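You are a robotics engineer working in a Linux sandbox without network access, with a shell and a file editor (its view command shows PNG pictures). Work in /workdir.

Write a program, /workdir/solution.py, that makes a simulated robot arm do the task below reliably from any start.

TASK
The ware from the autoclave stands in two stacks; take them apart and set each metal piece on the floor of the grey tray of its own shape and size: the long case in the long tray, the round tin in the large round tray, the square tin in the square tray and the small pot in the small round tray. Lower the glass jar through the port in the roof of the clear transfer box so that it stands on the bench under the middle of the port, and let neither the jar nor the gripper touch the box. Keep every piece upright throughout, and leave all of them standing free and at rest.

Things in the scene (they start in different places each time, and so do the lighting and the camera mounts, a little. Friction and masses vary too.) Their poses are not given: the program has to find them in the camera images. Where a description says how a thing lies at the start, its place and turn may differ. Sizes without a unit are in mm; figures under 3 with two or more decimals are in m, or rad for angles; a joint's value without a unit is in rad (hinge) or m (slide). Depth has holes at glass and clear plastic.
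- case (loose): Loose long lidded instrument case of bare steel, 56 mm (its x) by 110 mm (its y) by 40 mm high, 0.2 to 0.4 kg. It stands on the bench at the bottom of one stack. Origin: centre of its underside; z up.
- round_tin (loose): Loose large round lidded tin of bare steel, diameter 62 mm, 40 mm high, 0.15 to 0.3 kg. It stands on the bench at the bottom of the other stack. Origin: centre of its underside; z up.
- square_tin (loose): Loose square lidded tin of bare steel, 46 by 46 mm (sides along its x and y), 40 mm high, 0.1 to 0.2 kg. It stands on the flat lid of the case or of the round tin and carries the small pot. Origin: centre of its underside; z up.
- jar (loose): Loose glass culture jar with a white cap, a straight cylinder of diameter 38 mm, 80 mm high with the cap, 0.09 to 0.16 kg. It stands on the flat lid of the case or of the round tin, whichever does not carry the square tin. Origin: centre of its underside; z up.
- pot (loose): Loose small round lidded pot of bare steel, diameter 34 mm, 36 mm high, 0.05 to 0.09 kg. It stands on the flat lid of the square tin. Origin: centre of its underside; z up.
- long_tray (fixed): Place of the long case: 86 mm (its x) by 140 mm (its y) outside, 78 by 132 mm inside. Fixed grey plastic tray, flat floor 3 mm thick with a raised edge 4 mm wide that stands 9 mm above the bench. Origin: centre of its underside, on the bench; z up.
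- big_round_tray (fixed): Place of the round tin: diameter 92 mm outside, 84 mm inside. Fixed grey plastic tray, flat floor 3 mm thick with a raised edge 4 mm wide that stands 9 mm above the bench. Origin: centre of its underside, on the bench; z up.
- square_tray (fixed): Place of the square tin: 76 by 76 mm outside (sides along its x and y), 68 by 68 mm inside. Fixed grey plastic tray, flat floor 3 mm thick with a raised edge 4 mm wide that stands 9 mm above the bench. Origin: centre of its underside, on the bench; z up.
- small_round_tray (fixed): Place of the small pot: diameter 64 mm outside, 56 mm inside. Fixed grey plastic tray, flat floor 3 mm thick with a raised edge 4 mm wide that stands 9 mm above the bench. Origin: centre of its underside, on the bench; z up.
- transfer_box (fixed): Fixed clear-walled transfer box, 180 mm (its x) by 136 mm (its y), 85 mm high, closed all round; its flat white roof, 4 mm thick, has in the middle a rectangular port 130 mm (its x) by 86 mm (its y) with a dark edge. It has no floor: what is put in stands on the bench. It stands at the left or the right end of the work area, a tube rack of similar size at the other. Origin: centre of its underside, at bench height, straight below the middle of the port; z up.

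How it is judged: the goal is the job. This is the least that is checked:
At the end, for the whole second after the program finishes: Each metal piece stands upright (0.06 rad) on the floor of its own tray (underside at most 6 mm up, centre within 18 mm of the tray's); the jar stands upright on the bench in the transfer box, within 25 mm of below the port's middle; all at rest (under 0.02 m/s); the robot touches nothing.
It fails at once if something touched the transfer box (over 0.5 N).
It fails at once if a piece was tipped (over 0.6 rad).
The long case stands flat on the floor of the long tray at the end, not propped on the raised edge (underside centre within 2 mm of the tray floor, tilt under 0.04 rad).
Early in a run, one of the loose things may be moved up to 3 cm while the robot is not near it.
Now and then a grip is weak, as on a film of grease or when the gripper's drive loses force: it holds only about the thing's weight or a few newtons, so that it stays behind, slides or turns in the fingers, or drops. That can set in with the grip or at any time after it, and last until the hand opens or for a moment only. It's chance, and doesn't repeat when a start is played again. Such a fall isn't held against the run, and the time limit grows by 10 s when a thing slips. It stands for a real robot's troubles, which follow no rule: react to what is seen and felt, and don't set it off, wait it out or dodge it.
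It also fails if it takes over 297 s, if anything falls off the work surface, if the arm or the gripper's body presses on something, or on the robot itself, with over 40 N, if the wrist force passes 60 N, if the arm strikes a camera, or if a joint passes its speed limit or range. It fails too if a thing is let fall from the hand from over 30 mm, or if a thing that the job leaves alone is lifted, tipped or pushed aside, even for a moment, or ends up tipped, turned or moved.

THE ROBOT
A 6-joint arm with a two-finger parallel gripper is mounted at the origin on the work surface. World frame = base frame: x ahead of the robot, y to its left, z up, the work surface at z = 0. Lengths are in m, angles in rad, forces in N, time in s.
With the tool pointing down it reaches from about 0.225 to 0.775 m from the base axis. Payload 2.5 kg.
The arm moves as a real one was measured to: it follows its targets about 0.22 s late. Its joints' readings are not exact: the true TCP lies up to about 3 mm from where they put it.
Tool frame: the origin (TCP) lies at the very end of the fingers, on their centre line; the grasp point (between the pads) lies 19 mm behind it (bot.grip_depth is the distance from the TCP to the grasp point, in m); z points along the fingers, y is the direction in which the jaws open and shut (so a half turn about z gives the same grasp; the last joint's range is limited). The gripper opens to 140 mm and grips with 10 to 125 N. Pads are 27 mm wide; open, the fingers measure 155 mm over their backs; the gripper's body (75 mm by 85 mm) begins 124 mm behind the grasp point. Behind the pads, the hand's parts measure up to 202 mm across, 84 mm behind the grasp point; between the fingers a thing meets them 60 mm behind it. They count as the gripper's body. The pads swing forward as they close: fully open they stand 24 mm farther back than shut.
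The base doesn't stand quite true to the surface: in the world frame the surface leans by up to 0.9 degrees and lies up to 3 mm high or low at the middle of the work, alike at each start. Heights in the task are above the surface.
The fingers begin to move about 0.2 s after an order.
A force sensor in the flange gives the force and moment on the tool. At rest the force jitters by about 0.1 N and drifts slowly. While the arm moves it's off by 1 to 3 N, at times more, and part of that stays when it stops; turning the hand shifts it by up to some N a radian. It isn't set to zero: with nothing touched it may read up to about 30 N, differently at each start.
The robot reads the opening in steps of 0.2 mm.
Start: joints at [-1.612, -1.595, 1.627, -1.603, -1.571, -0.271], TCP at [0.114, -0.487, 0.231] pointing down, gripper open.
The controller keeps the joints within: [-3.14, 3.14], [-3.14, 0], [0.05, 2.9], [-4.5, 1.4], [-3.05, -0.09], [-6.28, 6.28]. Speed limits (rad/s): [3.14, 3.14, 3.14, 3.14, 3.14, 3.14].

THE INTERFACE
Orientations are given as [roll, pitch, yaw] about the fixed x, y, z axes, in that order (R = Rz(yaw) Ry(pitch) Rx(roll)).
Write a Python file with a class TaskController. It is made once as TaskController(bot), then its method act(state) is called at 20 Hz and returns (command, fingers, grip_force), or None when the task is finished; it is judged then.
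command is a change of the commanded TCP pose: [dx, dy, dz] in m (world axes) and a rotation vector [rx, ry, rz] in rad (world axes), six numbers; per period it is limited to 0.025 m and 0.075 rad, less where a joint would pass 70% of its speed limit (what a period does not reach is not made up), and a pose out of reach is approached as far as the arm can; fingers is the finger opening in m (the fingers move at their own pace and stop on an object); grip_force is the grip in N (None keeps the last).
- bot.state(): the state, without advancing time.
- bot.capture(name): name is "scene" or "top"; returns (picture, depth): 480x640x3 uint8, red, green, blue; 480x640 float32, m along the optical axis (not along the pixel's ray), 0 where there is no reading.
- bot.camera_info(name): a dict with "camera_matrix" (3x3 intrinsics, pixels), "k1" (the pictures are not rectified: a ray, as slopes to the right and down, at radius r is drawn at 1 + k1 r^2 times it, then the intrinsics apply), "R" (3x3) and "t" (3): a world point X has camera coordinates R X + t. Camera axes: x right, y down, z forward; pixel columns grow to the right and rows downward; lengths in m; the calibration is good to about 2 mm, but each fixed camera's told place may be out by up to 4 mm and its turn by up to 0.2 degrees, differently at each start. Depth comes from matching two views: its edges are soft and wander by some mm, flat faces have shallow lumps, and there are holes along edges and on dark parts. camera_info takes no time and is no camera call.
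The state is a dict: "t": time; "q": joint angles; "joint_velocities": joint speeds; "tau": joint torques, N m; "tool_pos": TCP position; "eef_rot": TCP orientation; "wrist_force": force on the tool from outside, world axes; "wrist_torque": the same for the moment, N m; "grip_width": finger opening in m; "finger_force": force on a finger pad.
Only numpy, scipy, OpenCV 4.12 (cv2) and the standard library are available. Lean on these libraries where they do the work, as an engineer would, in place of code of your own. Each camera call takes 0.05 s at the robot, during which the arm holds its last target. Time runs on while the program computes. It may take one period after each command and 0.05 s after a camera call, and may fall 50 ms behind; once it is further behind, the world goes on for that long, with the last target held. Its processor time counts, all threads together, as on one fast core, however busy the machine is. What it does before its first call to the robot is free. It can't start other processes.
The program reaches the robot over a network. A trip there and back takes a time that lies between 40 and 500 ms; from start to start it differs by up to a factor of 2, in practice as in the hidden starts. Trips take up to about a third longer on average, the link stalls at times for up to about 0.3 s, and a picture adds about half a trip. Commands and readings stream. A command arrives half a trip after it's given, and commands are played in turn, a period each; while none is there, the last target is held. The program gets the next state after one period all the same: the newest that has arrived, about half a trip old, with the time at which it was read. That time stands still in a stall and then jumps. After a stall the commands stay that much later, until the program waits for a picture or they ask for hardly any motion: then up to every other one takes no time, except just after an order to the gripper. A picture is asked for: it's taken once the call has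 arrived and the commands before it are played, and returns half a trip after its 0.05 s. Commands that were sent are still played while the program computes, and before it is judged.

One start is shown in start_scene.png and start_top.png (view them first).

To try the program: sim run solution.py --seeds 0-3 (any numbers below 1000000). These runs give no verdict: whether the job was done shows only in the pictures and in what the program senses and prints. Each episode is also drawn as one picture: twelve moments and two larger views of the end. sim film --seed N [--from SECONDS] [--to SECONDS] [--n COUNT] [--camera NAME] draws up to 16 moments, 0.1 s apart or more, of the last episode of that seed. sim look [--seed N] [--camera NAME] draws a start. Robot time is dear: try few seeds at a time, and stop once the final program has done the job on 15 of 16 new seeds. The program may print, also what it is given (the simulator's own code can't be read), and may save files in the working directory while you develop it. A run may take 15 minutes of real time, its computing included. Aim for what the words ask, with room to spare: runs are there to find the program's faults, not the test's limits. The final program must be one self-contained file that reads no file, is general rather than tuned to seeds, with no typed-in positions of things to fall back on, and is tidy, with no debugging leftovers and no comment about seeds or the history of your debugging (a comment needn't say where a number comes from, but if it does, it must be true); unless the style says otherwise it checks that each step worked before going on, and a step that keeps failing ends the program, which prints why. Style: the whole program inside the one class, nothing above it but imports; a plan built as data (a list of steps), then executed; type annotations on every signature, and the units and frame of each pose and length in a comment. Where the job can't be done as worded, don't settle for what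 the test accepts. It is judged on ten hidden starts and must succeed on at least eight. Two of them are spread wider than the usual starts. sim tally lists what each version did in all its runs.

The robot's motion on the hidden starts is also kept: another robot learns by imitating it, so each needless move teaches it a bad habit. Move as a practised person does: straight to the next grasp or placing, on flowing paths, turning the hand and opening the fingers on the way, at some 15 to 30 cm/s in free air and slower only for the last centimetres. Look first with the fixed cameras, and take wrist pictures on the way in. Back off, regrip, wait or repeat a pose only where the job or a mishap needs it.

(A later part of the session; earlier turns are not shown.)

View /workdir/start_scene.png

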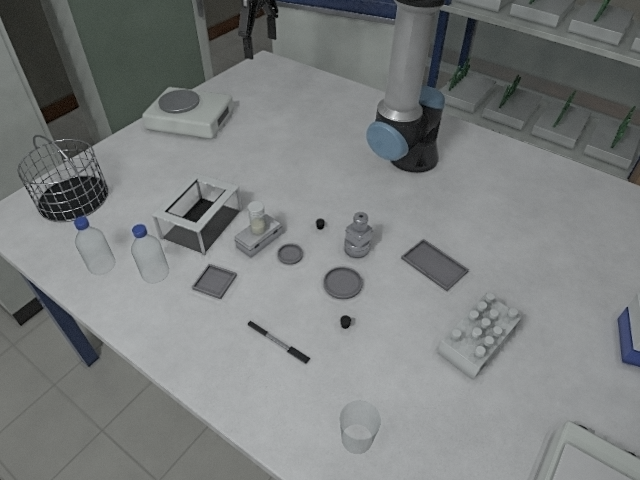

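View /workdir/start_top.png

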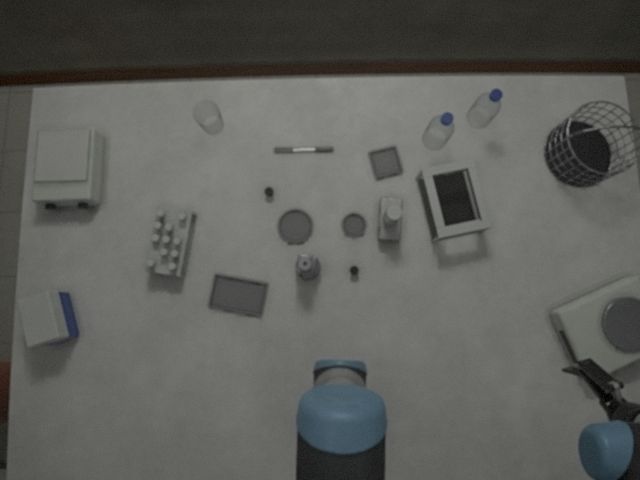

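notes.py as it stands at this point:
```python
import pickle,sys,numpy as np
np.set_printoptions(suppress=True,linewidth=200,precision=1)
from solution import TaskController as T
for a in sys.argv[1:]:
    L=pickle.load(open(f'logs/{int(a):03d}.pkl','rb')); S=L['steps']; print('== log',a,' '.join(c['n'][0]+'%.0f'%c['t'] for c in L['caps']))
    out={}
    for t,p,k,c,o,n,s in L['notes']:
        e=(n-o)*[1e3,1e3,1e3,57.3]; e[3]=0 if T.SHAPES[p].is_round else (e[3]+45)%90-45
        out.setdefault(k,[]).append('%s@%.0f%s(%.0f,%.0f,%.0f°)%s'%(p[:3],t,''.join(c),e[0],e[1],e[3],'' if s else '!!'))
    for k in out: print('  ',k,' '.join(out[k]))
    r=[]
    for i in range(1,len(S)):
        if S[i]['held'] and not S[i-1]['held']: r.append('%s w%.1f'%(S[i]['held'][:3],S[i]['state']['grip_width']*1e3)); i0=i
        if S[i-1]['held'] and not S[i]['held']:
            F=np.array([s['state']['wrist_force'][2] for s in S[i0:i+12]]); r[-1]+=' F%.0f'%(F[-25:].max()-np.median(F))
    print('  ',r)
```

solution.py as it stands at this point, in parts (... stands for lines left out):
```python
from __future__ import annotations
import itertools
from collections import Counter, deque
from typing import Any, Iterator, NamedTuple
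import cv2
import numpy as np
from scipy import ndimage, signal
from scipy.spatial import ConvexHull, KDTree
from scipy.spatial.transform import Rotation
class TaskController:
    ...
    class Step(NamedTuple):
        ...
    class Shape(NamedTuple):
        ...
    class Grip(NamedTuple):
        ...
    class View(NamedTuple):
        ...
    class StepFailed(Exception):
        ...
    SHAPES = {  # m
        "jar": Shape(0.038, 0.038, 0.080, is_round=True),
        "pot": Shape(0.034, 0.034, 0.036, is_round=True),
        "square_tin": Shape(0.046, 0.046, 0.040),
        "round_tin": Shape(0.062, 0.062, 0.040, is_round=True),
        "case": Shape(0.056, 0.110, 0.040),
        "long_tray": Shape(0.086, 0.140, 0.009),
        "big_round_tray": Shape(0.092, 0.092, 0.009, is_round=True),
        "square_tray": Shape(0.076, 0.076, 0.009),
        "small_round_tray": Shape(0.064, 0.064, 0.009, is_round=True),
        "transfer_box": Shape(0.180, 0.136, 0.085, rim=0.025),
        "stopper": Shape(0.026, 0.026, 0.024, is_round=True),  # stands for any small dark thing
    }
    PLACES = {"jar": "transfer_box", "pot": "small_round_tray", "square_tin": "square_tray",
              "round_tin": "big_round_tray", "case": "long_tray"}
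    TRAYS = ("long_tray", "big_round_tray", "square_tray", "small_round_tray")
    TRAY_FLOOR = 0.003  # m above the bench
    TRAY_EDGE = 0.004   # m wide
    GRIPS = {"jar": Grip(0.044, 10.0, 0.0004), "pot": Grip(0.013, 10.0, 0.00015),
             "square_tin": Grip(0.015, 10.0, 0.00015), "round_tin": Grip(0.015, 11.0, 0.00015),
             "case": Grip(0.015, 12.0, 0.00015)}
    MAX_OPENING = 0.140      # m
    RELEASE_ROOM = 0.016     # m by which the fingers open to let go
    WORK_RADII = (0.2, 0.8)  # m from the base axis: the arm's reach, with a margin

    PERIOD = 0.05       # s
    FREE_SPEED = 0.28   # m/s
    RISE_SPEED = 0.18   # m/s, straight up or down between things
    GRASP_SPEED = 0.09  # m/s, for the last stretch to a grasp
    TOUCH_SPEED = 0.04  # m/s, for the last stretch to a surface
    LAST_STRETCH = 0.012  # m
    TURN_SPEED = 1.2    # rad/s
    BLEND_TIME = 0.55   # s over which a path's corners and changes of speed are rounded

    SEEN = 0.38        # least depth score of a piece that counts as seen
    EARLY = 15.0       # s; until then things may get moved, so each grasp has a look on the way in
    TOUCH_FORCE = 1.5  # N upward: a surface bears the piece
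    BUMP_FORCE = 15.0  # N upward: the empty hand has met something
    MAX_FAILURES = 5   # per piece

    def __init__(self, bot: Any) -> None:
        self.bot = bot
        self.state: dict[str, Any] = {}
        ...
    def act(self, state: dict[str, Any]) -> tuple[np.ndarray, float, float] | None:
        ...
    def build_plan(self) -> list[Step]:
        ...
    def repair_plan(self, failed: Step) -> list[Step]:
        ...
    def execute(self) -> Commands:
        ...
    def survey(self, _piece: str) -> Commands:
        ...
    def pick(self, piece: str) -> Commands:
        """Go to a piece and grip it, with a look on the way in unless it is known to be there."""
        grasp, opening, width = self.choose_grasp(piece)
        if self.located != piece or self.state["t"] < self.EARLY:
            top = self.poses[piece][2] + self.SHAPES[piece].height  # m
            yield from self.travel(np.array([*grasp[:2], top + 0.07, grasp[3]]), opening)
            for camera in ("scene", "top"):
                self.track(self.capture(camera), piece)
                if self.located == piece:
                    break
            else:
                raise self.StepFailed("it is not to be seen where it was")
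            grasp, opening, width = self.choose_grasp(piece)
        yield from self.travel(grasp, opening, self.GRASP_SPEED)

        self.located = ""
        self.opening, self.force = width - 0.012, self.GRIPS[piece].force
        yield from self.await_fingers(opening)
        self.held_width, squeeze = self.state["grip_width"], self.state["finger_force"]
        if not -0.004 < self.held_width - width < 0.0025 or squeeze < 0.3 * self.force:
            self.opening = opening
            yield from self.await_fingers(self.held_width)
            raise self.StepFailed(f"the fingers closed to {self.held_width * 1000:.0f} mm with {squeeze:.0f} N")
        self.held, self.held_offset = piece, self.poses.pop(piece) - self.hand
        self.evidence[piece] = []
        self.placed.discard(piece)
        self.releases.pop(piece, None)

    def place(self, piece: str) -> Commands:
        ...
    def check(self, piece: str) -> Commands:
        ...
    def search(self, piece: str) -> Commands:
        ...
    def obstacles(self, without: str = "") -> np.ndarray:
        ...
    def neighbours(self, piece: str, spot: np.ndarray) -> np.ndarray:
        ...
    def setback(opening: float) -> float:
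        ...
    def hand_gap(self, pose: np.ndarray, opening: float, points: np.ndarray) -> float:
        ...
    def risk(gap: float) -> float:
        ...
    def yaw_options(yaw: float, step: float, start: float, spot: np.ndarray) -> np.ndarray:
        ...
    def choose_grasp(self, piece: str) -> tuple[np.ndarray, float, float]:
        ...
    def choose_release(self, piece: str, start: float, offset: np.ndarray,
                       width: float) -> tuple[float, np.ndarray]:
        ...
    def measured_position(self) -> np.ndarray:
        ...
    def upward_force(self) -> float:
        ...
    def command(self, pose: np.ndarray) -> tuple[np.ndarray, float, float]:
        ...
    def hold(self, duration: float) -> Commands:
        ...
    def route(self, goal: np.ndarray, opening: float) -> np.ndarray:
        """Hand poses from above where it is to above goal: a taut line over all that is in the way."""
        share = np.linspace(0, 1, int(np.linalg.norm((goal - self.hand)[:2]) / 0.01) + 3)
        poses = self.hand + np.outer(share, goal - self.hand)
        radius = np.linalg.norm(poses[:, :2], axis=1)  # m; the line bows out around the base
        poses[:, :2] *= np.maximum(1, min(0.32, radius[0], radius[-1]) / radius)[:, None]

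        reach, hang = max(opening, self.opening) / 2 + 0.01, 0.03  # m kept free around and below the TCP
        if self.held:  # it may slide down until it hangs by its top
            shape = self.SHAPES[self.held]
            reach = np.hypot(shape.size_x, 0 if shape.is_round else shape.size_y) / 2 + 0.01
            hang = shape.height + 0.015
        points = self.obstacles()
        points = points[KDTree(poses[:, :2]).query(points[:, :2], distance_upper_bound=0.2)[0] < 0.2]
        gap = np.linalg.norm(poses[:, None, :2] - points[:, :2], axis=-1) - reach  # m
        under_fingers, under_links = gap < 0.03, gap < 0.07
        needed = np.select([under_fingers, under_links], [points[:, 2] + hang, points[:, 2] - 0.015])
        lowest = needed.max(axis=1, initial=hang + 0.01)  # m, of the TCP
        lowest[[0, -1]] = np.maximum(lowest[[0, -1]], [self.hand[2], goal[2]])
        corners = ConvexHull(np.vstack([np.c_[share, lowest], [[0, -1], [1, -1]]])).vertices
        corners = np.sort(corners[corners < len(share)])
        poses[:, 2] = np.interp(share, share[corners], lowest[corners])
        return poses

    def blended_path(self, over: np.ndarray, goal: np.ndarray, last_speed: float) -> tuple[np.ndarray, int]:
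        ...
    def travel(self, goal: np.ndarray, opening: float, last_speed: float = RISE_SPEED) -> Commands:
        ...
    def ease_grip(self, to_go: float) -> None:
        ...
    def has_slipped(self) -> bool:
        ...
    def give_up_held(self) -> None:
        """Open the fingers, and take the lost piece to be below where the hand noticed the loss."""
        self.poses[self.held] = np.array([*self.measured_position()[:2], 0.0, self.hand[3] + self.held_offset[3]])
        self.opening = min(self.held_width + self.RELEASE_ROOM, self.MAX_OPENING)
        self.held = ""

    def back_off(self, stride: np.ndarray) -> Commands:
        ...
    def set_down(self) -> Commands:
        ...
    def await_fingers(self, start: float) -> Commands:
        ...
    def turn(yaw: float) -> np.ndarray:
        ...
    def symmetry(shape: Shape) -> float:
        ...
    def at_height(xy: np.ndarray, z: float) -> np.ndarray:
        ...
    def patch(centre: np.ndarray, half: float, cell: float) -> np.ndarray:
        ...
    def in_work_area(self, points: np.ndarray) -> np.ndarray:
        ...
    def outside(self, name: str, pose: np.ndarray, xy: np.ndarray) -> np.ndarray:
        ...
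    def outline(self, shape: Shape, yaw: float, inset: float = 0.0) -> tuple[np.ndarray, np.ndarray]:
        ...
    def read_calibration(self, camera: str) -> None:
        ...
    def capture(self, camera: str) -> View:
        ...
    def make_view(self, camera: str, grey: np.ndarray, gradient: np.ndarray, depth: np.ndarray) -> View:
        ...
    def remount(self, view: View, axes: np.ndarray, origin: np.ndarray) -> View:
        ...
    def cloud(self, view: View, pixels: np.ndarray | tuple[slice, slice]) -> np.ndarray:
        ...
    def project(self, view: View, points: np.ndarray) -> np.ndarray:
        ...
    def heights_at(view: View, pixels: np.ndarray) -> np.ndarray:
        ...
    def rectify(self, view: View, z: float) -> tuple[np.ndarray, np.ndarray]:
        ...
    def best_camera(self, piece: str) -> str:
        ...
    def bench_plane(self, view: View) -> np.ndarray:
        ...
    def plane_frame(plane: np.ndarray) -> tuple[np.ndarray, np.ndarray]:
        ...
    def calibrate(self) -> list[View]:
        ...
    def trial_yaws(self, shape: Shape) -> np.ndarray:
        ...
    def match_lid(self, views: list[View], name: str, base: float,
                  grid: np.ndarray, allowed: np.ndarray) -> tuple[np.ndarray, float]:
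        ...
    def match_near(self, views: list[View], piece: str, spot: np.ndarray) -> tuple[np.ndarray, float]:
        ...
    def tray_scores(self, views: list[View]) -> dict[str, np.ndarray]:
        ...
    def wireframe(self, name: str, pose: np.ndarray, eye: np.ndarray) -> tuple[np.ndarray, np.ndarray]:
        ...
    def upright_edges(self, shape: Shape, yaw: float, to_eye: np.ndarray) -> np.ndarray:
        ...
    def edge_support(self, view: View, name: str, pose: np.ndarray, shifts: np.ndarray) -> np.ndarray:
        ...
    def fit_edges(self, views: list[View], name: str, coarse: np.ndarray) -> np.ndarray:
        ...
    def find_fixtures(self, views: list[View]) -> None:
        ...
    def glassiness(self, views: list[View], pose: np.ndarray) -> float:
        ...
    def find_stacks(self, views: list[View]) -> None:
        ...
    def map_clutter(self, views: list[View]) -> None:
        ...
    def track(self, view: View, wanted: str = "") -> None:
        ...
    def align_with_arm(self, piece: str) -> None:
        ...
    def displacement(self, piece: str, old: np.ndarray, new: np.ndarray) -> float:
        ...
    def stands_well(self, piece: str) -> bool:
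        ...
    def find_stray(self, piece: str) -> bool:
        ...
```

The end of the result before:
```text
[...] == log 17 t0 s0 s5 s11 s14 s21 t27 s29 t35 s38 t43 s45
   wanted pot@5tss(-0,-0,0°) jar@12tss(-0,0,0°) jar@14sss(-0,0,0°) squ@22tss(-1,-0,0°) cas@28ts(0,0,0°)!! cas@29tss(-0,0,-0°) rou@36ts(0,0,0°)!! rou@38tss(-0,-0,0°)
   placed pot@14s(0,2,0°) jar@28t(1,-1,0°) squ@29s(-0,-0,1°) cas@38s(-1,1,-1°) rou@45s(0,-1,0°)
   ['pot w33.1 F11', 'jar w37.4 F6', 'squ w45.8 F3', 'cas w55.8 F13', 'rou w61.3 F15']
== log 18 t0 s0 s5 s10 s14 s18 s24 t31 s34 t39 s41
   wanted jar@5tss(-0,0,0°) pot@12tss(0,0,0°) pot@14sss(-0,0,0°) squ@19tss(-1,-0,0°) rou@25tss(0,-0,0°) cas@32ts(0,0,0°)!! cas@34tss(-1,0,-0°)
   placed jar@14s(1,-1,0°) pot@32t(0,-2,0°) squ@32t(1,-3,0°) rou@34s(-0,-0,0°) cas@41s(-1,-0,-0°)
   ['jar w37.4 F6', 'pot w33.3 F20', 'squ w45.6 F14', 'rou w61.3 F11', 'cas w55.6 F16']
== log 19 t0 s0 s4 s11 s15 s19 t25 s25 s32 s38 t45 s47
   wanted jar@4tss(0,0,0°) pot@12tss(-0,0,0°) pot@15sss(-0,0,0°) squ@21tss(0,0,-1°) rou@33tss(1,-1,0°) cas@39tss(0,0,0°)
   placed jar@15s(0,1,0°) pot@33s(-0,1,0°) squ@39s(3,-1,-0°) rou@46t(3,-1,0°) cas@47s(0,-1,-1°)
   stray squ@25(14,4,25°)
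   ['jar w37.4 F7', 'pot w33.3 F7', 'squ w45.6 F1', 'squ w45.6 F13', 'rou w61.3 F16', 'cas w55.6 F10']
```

```bash
cd /workdir; export OMP_NUM_THREADS=1 OPENBLAS_NUM_THREADS=1; python3 - <<'E'
import pickle,numpy as np,cv2
np.set_printoptions(suppress=True,linewidth=200,precision=1)
T=[]
for k in list(range(0,9))+list(range(12,20)):
    L=pickle.load(open(f'logs/{k:03d}.pkl','rb')); C=[c for c in L['caps'] if c['n']=='scene']
    g=lambda c:cv2.cvtColor(c['im'],cv2.COLOR_RGB2GRAY)
    T.append(np.clip(np.dstack([g(C[0]),g(C[2]),g(C[0])])[130:430,110:560]*1.3,0,255).astype(np.uint8))
cv2.imwrite('pics/a.png',np.vstack([np.hstack(T[i:i+4]) for i in range(0,16,4)]))
for k,a,b in ((15,6.8,8.4),(19,23.8,25.5)):
  L=pickle.load(open(f'logs/{k:03d}.pkl','rb'))
  for s in L['steps']:
    t=s['state']['t']
    if a<t<b: print('%.2f'%t,s['meas']*1e3,'%.1f'%(s['hand'][2]*1e3),s['state']['wrist_force'],'%.1f %.1f %.2f'%(s['state']['grip_width']*1e3,s['cmd'][1]*1e3,s['state']['finger_force']))
E
sim film --seed 16 --from 24.2 --to 28.5 --n 12
```

View /workdir/pics/a.png

```text
6.83 [ 566.3 -206.7   92.4] 102.6 [-2.1 -1.6 -2.7] 33.7 22.0 2.31
6.88 [ 566.3 -206.7   92.3] 107.9 [-2.1 -1.5 -2.9] 33.7 22.0 2.12
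6.92 [ 566.3 -206.7   92.3] 113.7 [-2.  -1.8 -2.9] 33.7 22.0 2.10
6.97 [ 566.2 -206.7   92.3] 119.2 [-2.2 -1.6 -2.9] 33.7 22.0 2.10
7.03 [ 566.2 -206.7   92.3] 123.9 [-2.  -1.7 -3.3] 33.7 22.0 2.10
7.04 [ 566.3 -206.7   92.3] 127.3 [-2.3 -1.8 -2.9] 33.7 22.0 2.10
7.09 [ 566.3 -206.7   92.3] 129.1 [-2.3 -1.6 -2.8] 33.7 22.0 2.09
7.18 [ 566.2 -206.7   92.3] 129.1 [-2.2 -1.7 -3. ] 33.7 22.0 2.08
7.23 [ 566.2 -206.7   92.4] 127.4 [-2.3 -1.8 -3.6] 33.7 22.0 2.06
7.25 [ 566.2 -206.7   92.4] 123.7 [-2.3 -1.8 -3.8] 33.7 22.0 2.06
7.29 [ 566.2 -206.7   92.6] 118.1 [-2.1 -1.6 -3.7] 33.7 22.0 2.05
7.34 [ 566.2 -206.6   93.3] 110.6 [-2.1 -1.9 -3.4] 33.7 22.0 2.01
7.40 [ 566.2 -206.6   94.8] 101.5 [-2.3 -1.7 -3.9] 33.7 22.0 1.94
7.45 [ 566.2 -206.5   97. ] 91.4 [-2.6 -1.6 -3.7] 33.7 22.0 1.84
7.54 [ 567.1 -205.9  103.2] 80.9 [-3.  -2.  -4.1] 33.7 22.0 1.51
7.58 [ 568.2 -205.2  106.7] 70.4 [-3.3 -2.3 -3.8] 33.7 22.0 1.29
7.61 [ 569.2 -204.6  109. ] 60.4 [-3.4 -1.8 -3.7] 33.7 22.0 1.75
7.66 [ 571.9 -202.6  113.5] 51.2 [-3.8 -2.6 -3.2] 33.5 33.4 2.04
7.71 [ 575.9 -199.8  117.7] 52.3 [-2.9 -1.8 -2.6] 31.3 49.3 0.02
7.76 [ 581.2 -195.9  121.2] 56.0 [-3.2 -1.9 -3. ] 22.3 49.3 0.00
7.80 [ 586.6 -192.   123.4] 62.6 [-2.9 -1.9 -3.3] 22.1 49.3 0.00
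7.82 [ 588.9 -190.3  124.1] 71.2 [-2.6 -1.6 -3.4] 21.9 49.3 0.00
7.87 [ 596.6 -184.7  125.1] 79.9 [-3.1 -1.7 -3.8] 21.9 49.3 0.00
7.92 [ 604.7 -178.6  124.6] 86.5 [-2.9 -2.1 -2.8] 21.9 49.3 0.00
8.02 [ 621.3 -166.1  118.6] 90.2 [-2.  -1.8 -2.8] 21.9 49.3 0.00
8.07 [ 630.4 -159.2  112. ] 91.2 [-1.4 -1.2 -2. ] 21.9 49.3 0.00
8.12 [ 637.6 -153.7  104.8] 91.3 [-2.2 -1.4 -2.1] 21.9 49.3 0.00
23.82 [ 667.4 -117.1   53.5] 69.3 [-0.8  1.7  4.2] 45.8 34.0 8.10
23.88 [ 667.4 -117.1   53.5] 75.4 [-1.   1.9  4.2] 45.8 34.0 7.44
23.93 [ 667.4 -117.    53.5] 81.3 [-0.8  1.9  4. ] 45.8 34.0 7.34
23.99 [ 667.4 -117.1   53.5] 86.5 [-1.2  1.7  3.9] 45.8 34.0 7.32
24.04 [ 667.4 -117.1   53.5] 90.4 [-1.1  1.6  3.9] 45.8 34.0 7.31
24.08 [ 667.4 -117.1   53.5] 92.9 [-1.1  1.8  3.9] 45.8 34.0 7.31
24.13 [ 667.4 -117.1   53.5] 94.3 [-0.9  1.6  3.8] 45.8 34.0 7.31
24.18 [ 667.4 -117.    53.5] 94.8 [-0.9  1.6  3.4] 45.8 34.0 7.27
24.25 [ 667.3 -117.    53.6] 95.0 [-0.9  2.   2.6] 45.8 34.0 7.20
24.30 [ 667.2 -117.    53.9] 95.0 [-1.   1.9  2.4] 45.8 34.0 7.12
24.33 [ 667.2 -117.    54.3] 95.0 [-0.8  1.8  2.1] 45.8 34.0 7.04
24.38 [ 667.1 -117.    55.5] 95.0 [-1.   2.4  1.6] 45.8 34.0 6.84
24.43 [ 667.1 -117.    57.6] 95.0 [-1.8  2.3  1.6] 45.8 34.0 6.50
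24.47 [ 667.  -117.    59.5] 94.9 [-1.7  2.   1.3] 45.8 34.0 6.21
24.52 [ 666.5 -117.1   63.1] 94.6 [-1.4  2.2  1.2] 45.8 34.0 5.70
24.57 [ 665.6 -117.1   67.4] 93.9 [-1.3  2.5  1.4] 45.8 34.0 5.16
24.60 [ 664.4 -117.3   70.5] 92.6 [-0.6  2.   2.2] 45.8 34.0 5.84
24.65 [ 661.6 -117.5   75.3] 90.5 [-0.5  2.3  2.3] 45.6 34.0 7.05
24.70 [ 657.3 -118.    80. ] 87.3 [0.1 3.  2.6] 45.6 34.0 7.26
24.79 [ 645.  -119.2   87. ] 88.4 [-1.   2.   3.5] 34.2 61.6 0.00
24.85 [ 634.2 -120.3   90.1] 92.1 [-0.6  2.6  3. ] 33.9 61.6 0.00
24.90 [ 623.5 -121.4   92. ] 98.7 [-1.4  2.2  2.6] 33.9 61.6 0.00
24.95 [ 611.8 -122.6   93.4] 107.3 [-0.6  2.3  3. ] 33.9 61.6 0.00
24.98 [ 603.5 -123.4   94. ] 116.0 [-0.6  2.4  2.9] 33.9 61.6 0.00
25.03 [ 590.7 -124.6   94.7] 122.6 [-1.   2.9  1.7] 33.9 61.6 0.00
25.08 [ 577.4 -125.9   95.3] 126.3 [-0.8  3.6  2.6] 33.9 61.6 0.00
25.14 [ 561.7 -127.4   95.6] 127.3 [-1.   3.3  3.1] 33.9 61.6 0.00
25.19 [ 548.  -128.7   95.8] 127.3 [-2.1  3.9  2.2] 33.9 61.6 0.00
picture: /workdir/pics/part_0_16.png
```

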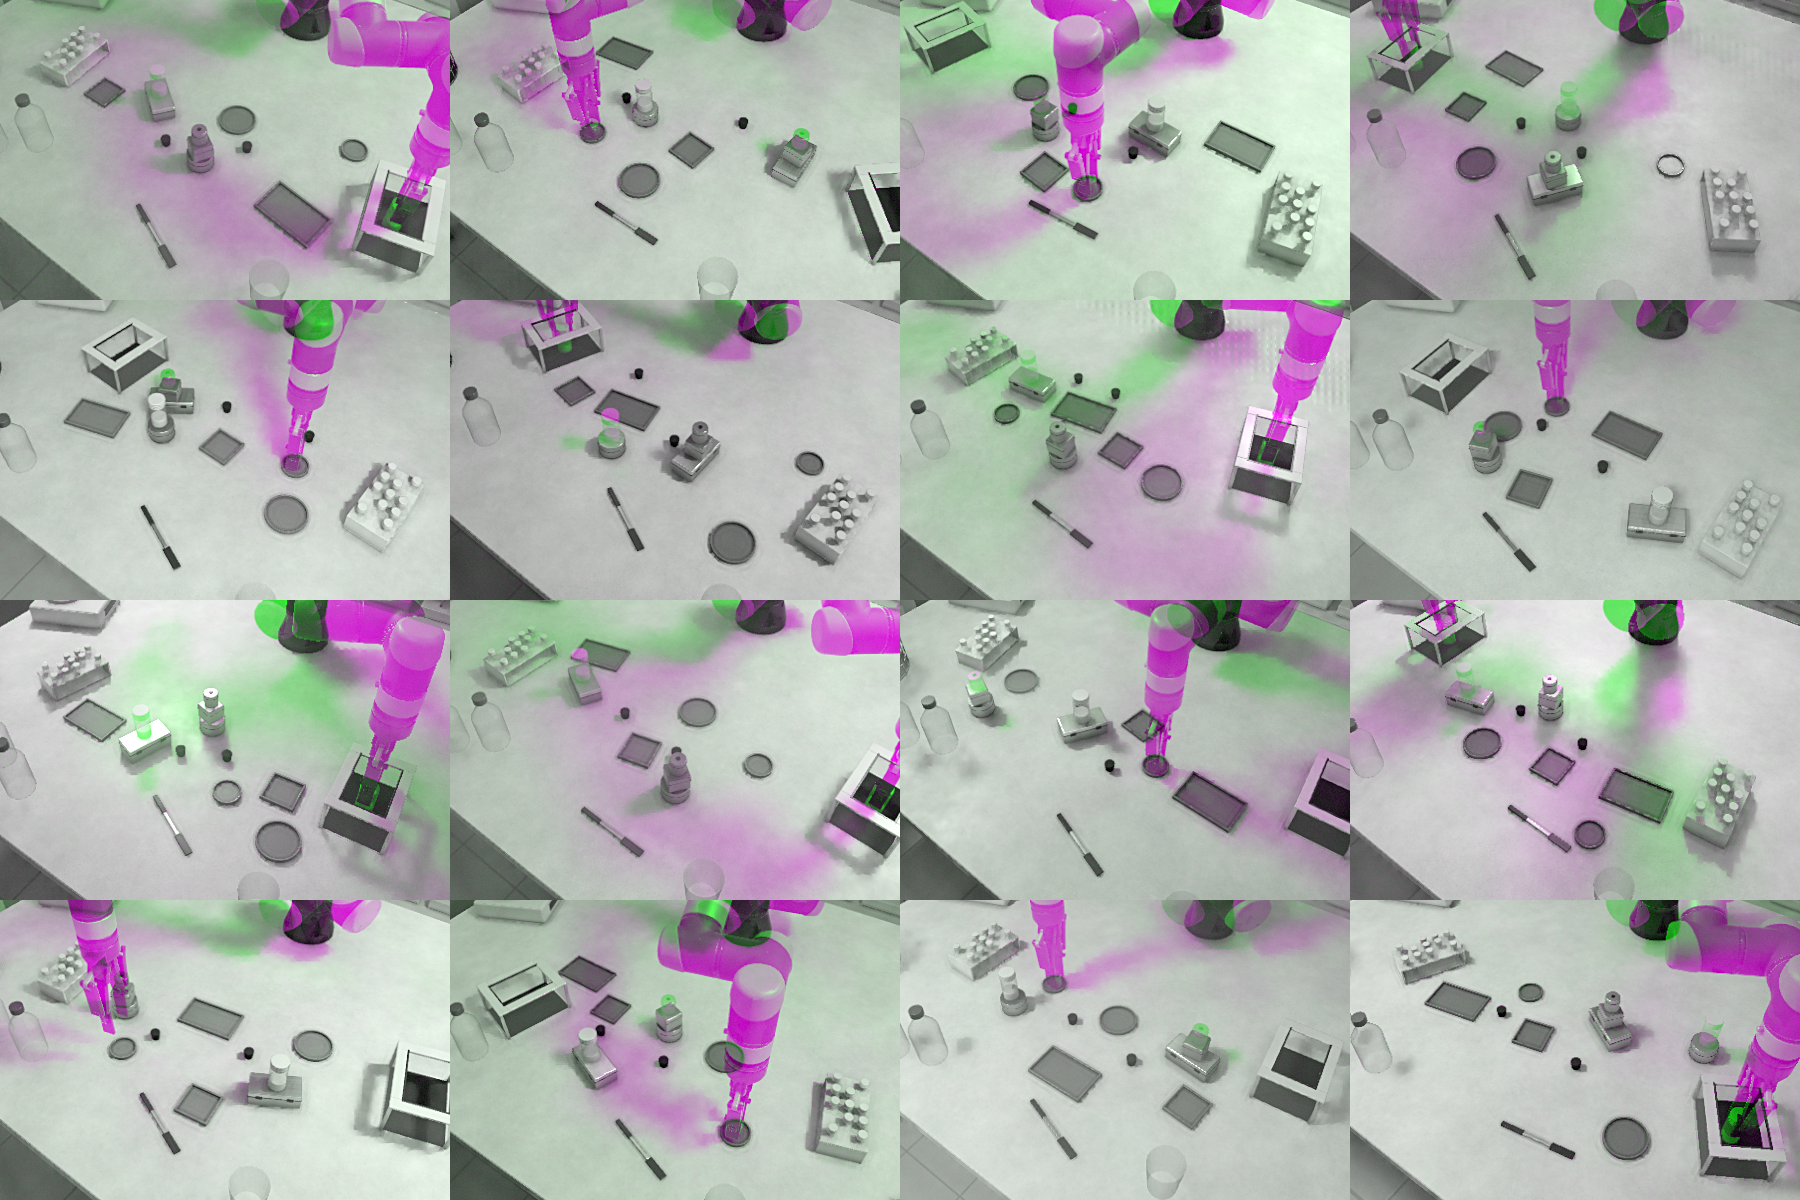

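```bash
cd /workdir; export OMP_NUM_THREADS=1 OPENBLAS_NUM_THREADS=1; python3 - <<'E'
s=open('solution.py').read()
def rep(a,b,n=1):
    global s
    assert s.count(a)==n,a
    s=s.replace(a,b)
rep('''    EARLY = 15.0       # s; until then things may get moved, so each grasp has a look on the way in
''','')
rep('''        if self.located != piece or self.state["t"] < self.EARLY:''','''        if self.located != piece:  # also for the first piece, which may be moved after the survey''')
rep('RISE_SPEED = 0.18 ','RISE_SPEED = 0.16 ')
rep('''        lowest[[0, -1]] = np''','''        if self.held:  # if it stays behind, the fingers are off it before they move sideways
            lowest[0] += 0.018
        lowest[[0, -1]] = np''')
rep('''        """Open the fingers, and take the lost piece to be below where the hand noticed the loss."""
        self.poses[self.held] = np.array([*self.measured_position()[:2], 0.0, self.hand[3] + self.held_offset[3]])
''','''        """Open the fingers; until it is found, keep clear of the lost piece where it was last held."""
        self.poses[self.held] = np.array([*self.measured_position(), self.hand[3]]) + self.held_offset
''')
open('solution.py','w').write(s)
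E
cat solution.py hook.py > dev.py
cat dev.py > f1.py; cat >> f1.py <<'E'
_B2 = TaskController
class TaskController(_B2):
    # wrong belief about both stacks after the survey; first placings land on the tray edges
    done = set()
    def survey(self, p):
        yield from super().survey(p)
        for n in self.PLACES:
            self.poses[n] = self.poses[n] + [0.02, -0.021, 0, 0.2]; self.evidence[n] = []
    def place(self, p):
        if p in ('case', 'pot', 'square_tin') and p not in self.done:
            self.done.add(p); t = self.poses[self.PLACES[p]]; d = np.r_[self.turn(t[3]) @ ([0, 0.015] if p != 'square_tin' else [0.015, 0]), 0, 0]
            self.poses[self.PLACES[p]] = t + d
            try: yield from super().place(p)
            finally: self.poses[self.PLACES[p]] = t
        else: yield from super().place(p)
E
cat dev.py > f2.py; cat >> f2.py <<'E'
_B2 = TaskController
class TaskController(_B2):
    # let go in mid-carry
    done = set(); n = 0; drop = 0
    def act(self, state):
        r = super().act(state)
        self.n = self.n + 1 if self.held else 0
        if self.held in ('round_tin', 'case', 'square_tin') and self.held not in self.done and self.n == 19:
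            self.done.add(self.held); self.drop = 5; self.w = self.held_width + 0.003
        if self.drop and r: self.drop -= 1; r = (r[0], self.w, r[2])
        return r
E
sim run f1.py --seeds 17; sim run f2.py --seeds 18; python3 notes.py 20 21
```

```text
seed 17: ran (70.25 s, 0.89 s of it while the program computed)
  peaks (forces smoothed over 0.04 s; joint_speed as a share of its limit): {'wrist_N': 15.99, 'joint_speed': 0.21}
  printed:
    /workdir/logs/020.pkl
    46.0 s: 'check case' failed: it is not seen to stand well at its place.
    56.7 s: 'check square_tin' failed: it is not seen to stand well at its place.
    67.7 s: every piece has been seen standing at its place.
seed 17 drawn, picture: /workdir/pics/film_41_17.png
1 run
seed 18: ran (67.14 s, 0.52 s of it while the program computed)
  peaks (forces smoothed over 0.04 s; joint_speed as a share of its limit): {'wrist_N': 15.25, 'joint_speed': 0.35}
  printed:
    /workdir/logs/021.pkl
    16.5 s: 'place pot' failed: it slipped from the fingers.
    30.4 s: 'place square_tin' failed: it slipped from the fingers.
    43.5 s: 'place round_tin' failed: it slipped from the fingers.
    55.8 s: 'place case' failed: it slipped from the fingers.
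    64.8 s: every piece has been seen standing at its place.
seed 18 drawn, picture: /workdir/pics/film_42_18.png
1 run
== log 20 t0 s0 s4 s9 s18 s28 s36 t44 s46 t46 t46 s46 t54 s57 s57 t57 t57 s57 t65 s68
   MOVED jar@4s(-20,21,0°)!! squ@4s(-18,24,-12°)!! rou@4s(-21,20,0°)!! cas@4s(-20,21,-12°)!!
   wanted pot@4s(-19,21,0°) jar@10ss(1,0,0°) squ@20ss(-2,-3,-0°) rou@29ss(-0,-0,0°) cas@37ss(0,-0,0°)
   placed pot@20s(-2,-8,0°) jar@29s(-1,-2,0°) squ@37s(0,-4,1°)!! squ@45st(1,0,-0°)!! squ@46sts(-1,-0,0°)!! rou@46s(3,1,0°) cas@46s(-1,-3,-1°)!! squ@56tst(2,1,-0°)!! squ@57sts(-2,-1,1°)!! cas@57s(1,1,0°) squ@57tss(0,-0,-0°)!! squ@68s(1,4,-0°)
   stray cas@46(-0,-1,-0°) squ@57(0,-0,0°)
   ['pot w33.3 F13', 'jar w37.4 F6', 'squ w45.6 F16', 'rou w61.3 F9', 'cas w55.6 F15', 'cas w55.8 F1', 'squ w45.6 F3']
== log 21 t0 s0 s4 s9 t17 s17 s23 t30 s30 t36 s39 t44 s44 s50 t56 s56 t63 s65
   wanted jar@4tss(0,0,0°) pot@10tss(0,-0,0°) squ@24tss(-1,1,2°) rou@37ts(0,0,0°)!! rou@39tss(0,0,0°) cas@51tss(1,0,-0°)
   stray pot@17(2,1,0°) squ@30(-29,-19,22°) rou@44(1,22,0°) cas@56(-0,14,-39°)
   placed jar@37t(-1,-1,0°) pot@37t(1,1,0°) squ@39s(-1,1,-2°) rou@64t(2,1,0°) cas@65s(2,-0,-0°)
   ['jar w37.4 F7', 'pot w33.3 F1', 'pot w33.3 F15', 'squ w45.6 F1', 'squ w46.0 F14', 'rou w61.3 F1', 'rou w61.3 F13', 'cas w55.6 F0', 'cas w55.6 F16']
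```

View /workdir/pics/film_41_17.png

View /workdir/pics/film_42_18.png

```bash
cd /workdir; python3 show.py 19 >/dev/null 2>&1; python3 - <<'E'
import pickle,numpy as np,show
np.set_printoptions(suppress=True,linewidth=200,precision=1)
show.plot(pickle.load(open('logs/021.pkl','rb')),'pics/p.png',0,42)
for k in (20,21):
  L=pickle.load(open(f'logs/{k:03d}.pkl','rb')); S=L['steps']; M=np.array([s['meas'] for s in S])
  for i in range(1,len(S)):
    if S[i]['held']!=S[i-1]['held']:
        n=S[i]['held'] or S[i-1]['held']; ov=0.036 if n=='jar' else 0.025; p=S[i-1]['hand'][:3]
        if np.linalg.norm(M[i]-p)>0.005: continue
        j=i
        while j<len(S)-1 and M[j,2]<p[2]+ov: j+=1
        a=i
        while M[a,2]<p[2]+ov: a-=1
        f=lambda u,v:np.linalg.norm((M[u]+(M[v]-M[u])*(p[2]+ov-M[u,2])/(M[v,2]-M[u,2])-p)[:2])*1e3
        print(n,'grip' if S[i]['held'] else 'release','arrive dev %.1f leave dev %.1f'%(f(a,a+1),f(j-1,j)))
E
```

View /workdir/pics/p.png

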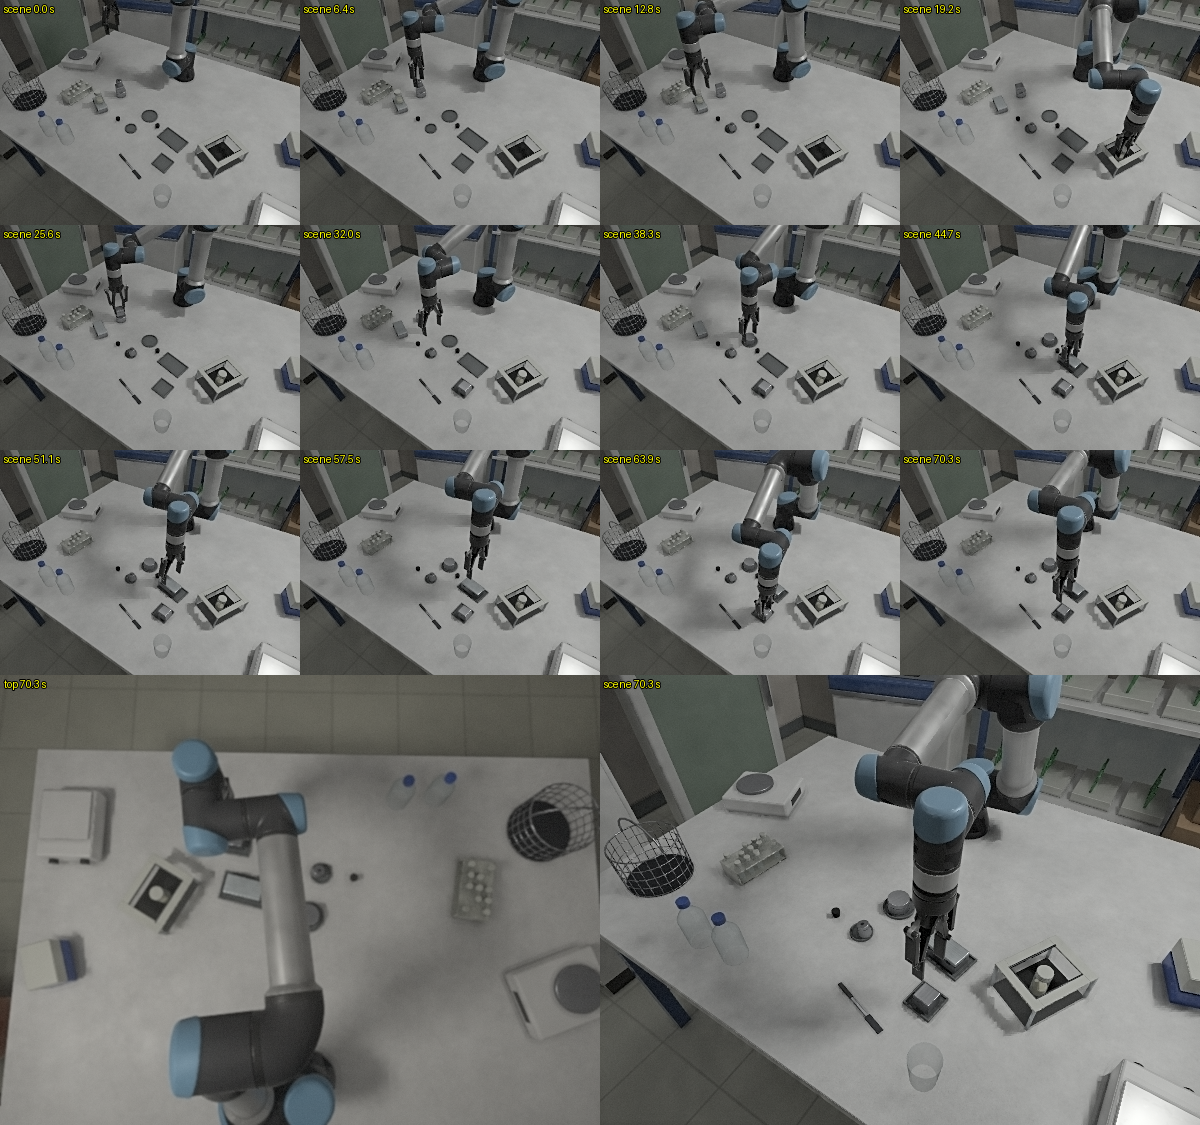

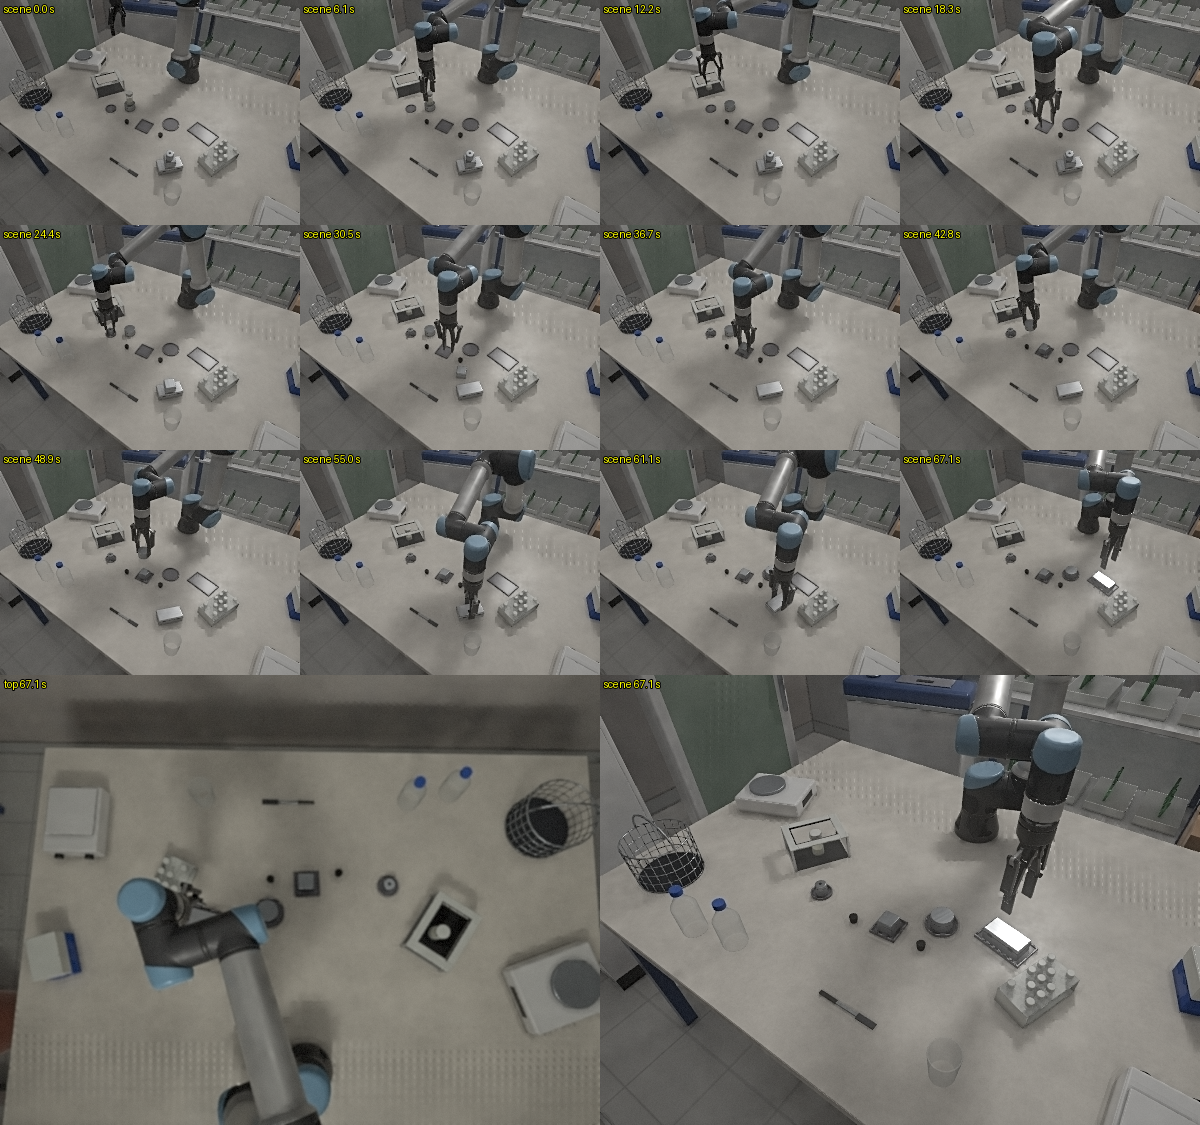

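```text
pot grip arrive dev 2.0 leave dev 1.6
pot release arrive dev 17.1 leave dev 1.5
jar grip arrive dev 4.1 leave dev 1.0
jar release arrive dev 0.2 leave dev 2.6
square_tin grip arrive dev 3.6 leave dev 0.8
square_tin release arrive dev 15.2 leave dev 2.2
round_tin grip arrive dev 3.3 leave dev 0.2
round_tin release arrive dev 20.2 leave dev 1.1
case grip arrive dev 3.5 leave dev 0.2
case release arrive dev 7.4 leave dev 0.4
case grip arrive dev 0.4 leave dev 0.2
case release arrive dev 3.1 leave dev 0.1
square_tin grip arrive dev 2.4 leave dev 0.3
square_tin release arrive dev 4.2 leave dev 0.5
jar grip arrive dev 0.5 leave dev 1.2
jar release arrive dev 0.2 leave dev 0.8
pot grip arrive dev 4.5 leave dev 1.3
pot grip arrive dev 4.2 leave dev 1.4
pot release arrive dev 8.4 leave dev 1.6
square_tin grip arrive dev 3.7 leave dev 1.0
square_tin grip arrive dev 3.2 leave dev 0.1
square_tin release arrive dev 8.4 leave dev 1.3
round_tin grip arrive dev 0.3 leave dev 0.2
round_tin grip arrive dev 2.3 leave dev 0.2
round_tin release arrive dev 7.1 leave dev 1.2
case grip arrive dev 3.4 leave dev 0.4
case grip arrive dev 1.6 leave dev 0.4
case release arrive dev 4.1 leave dev 1.3
```

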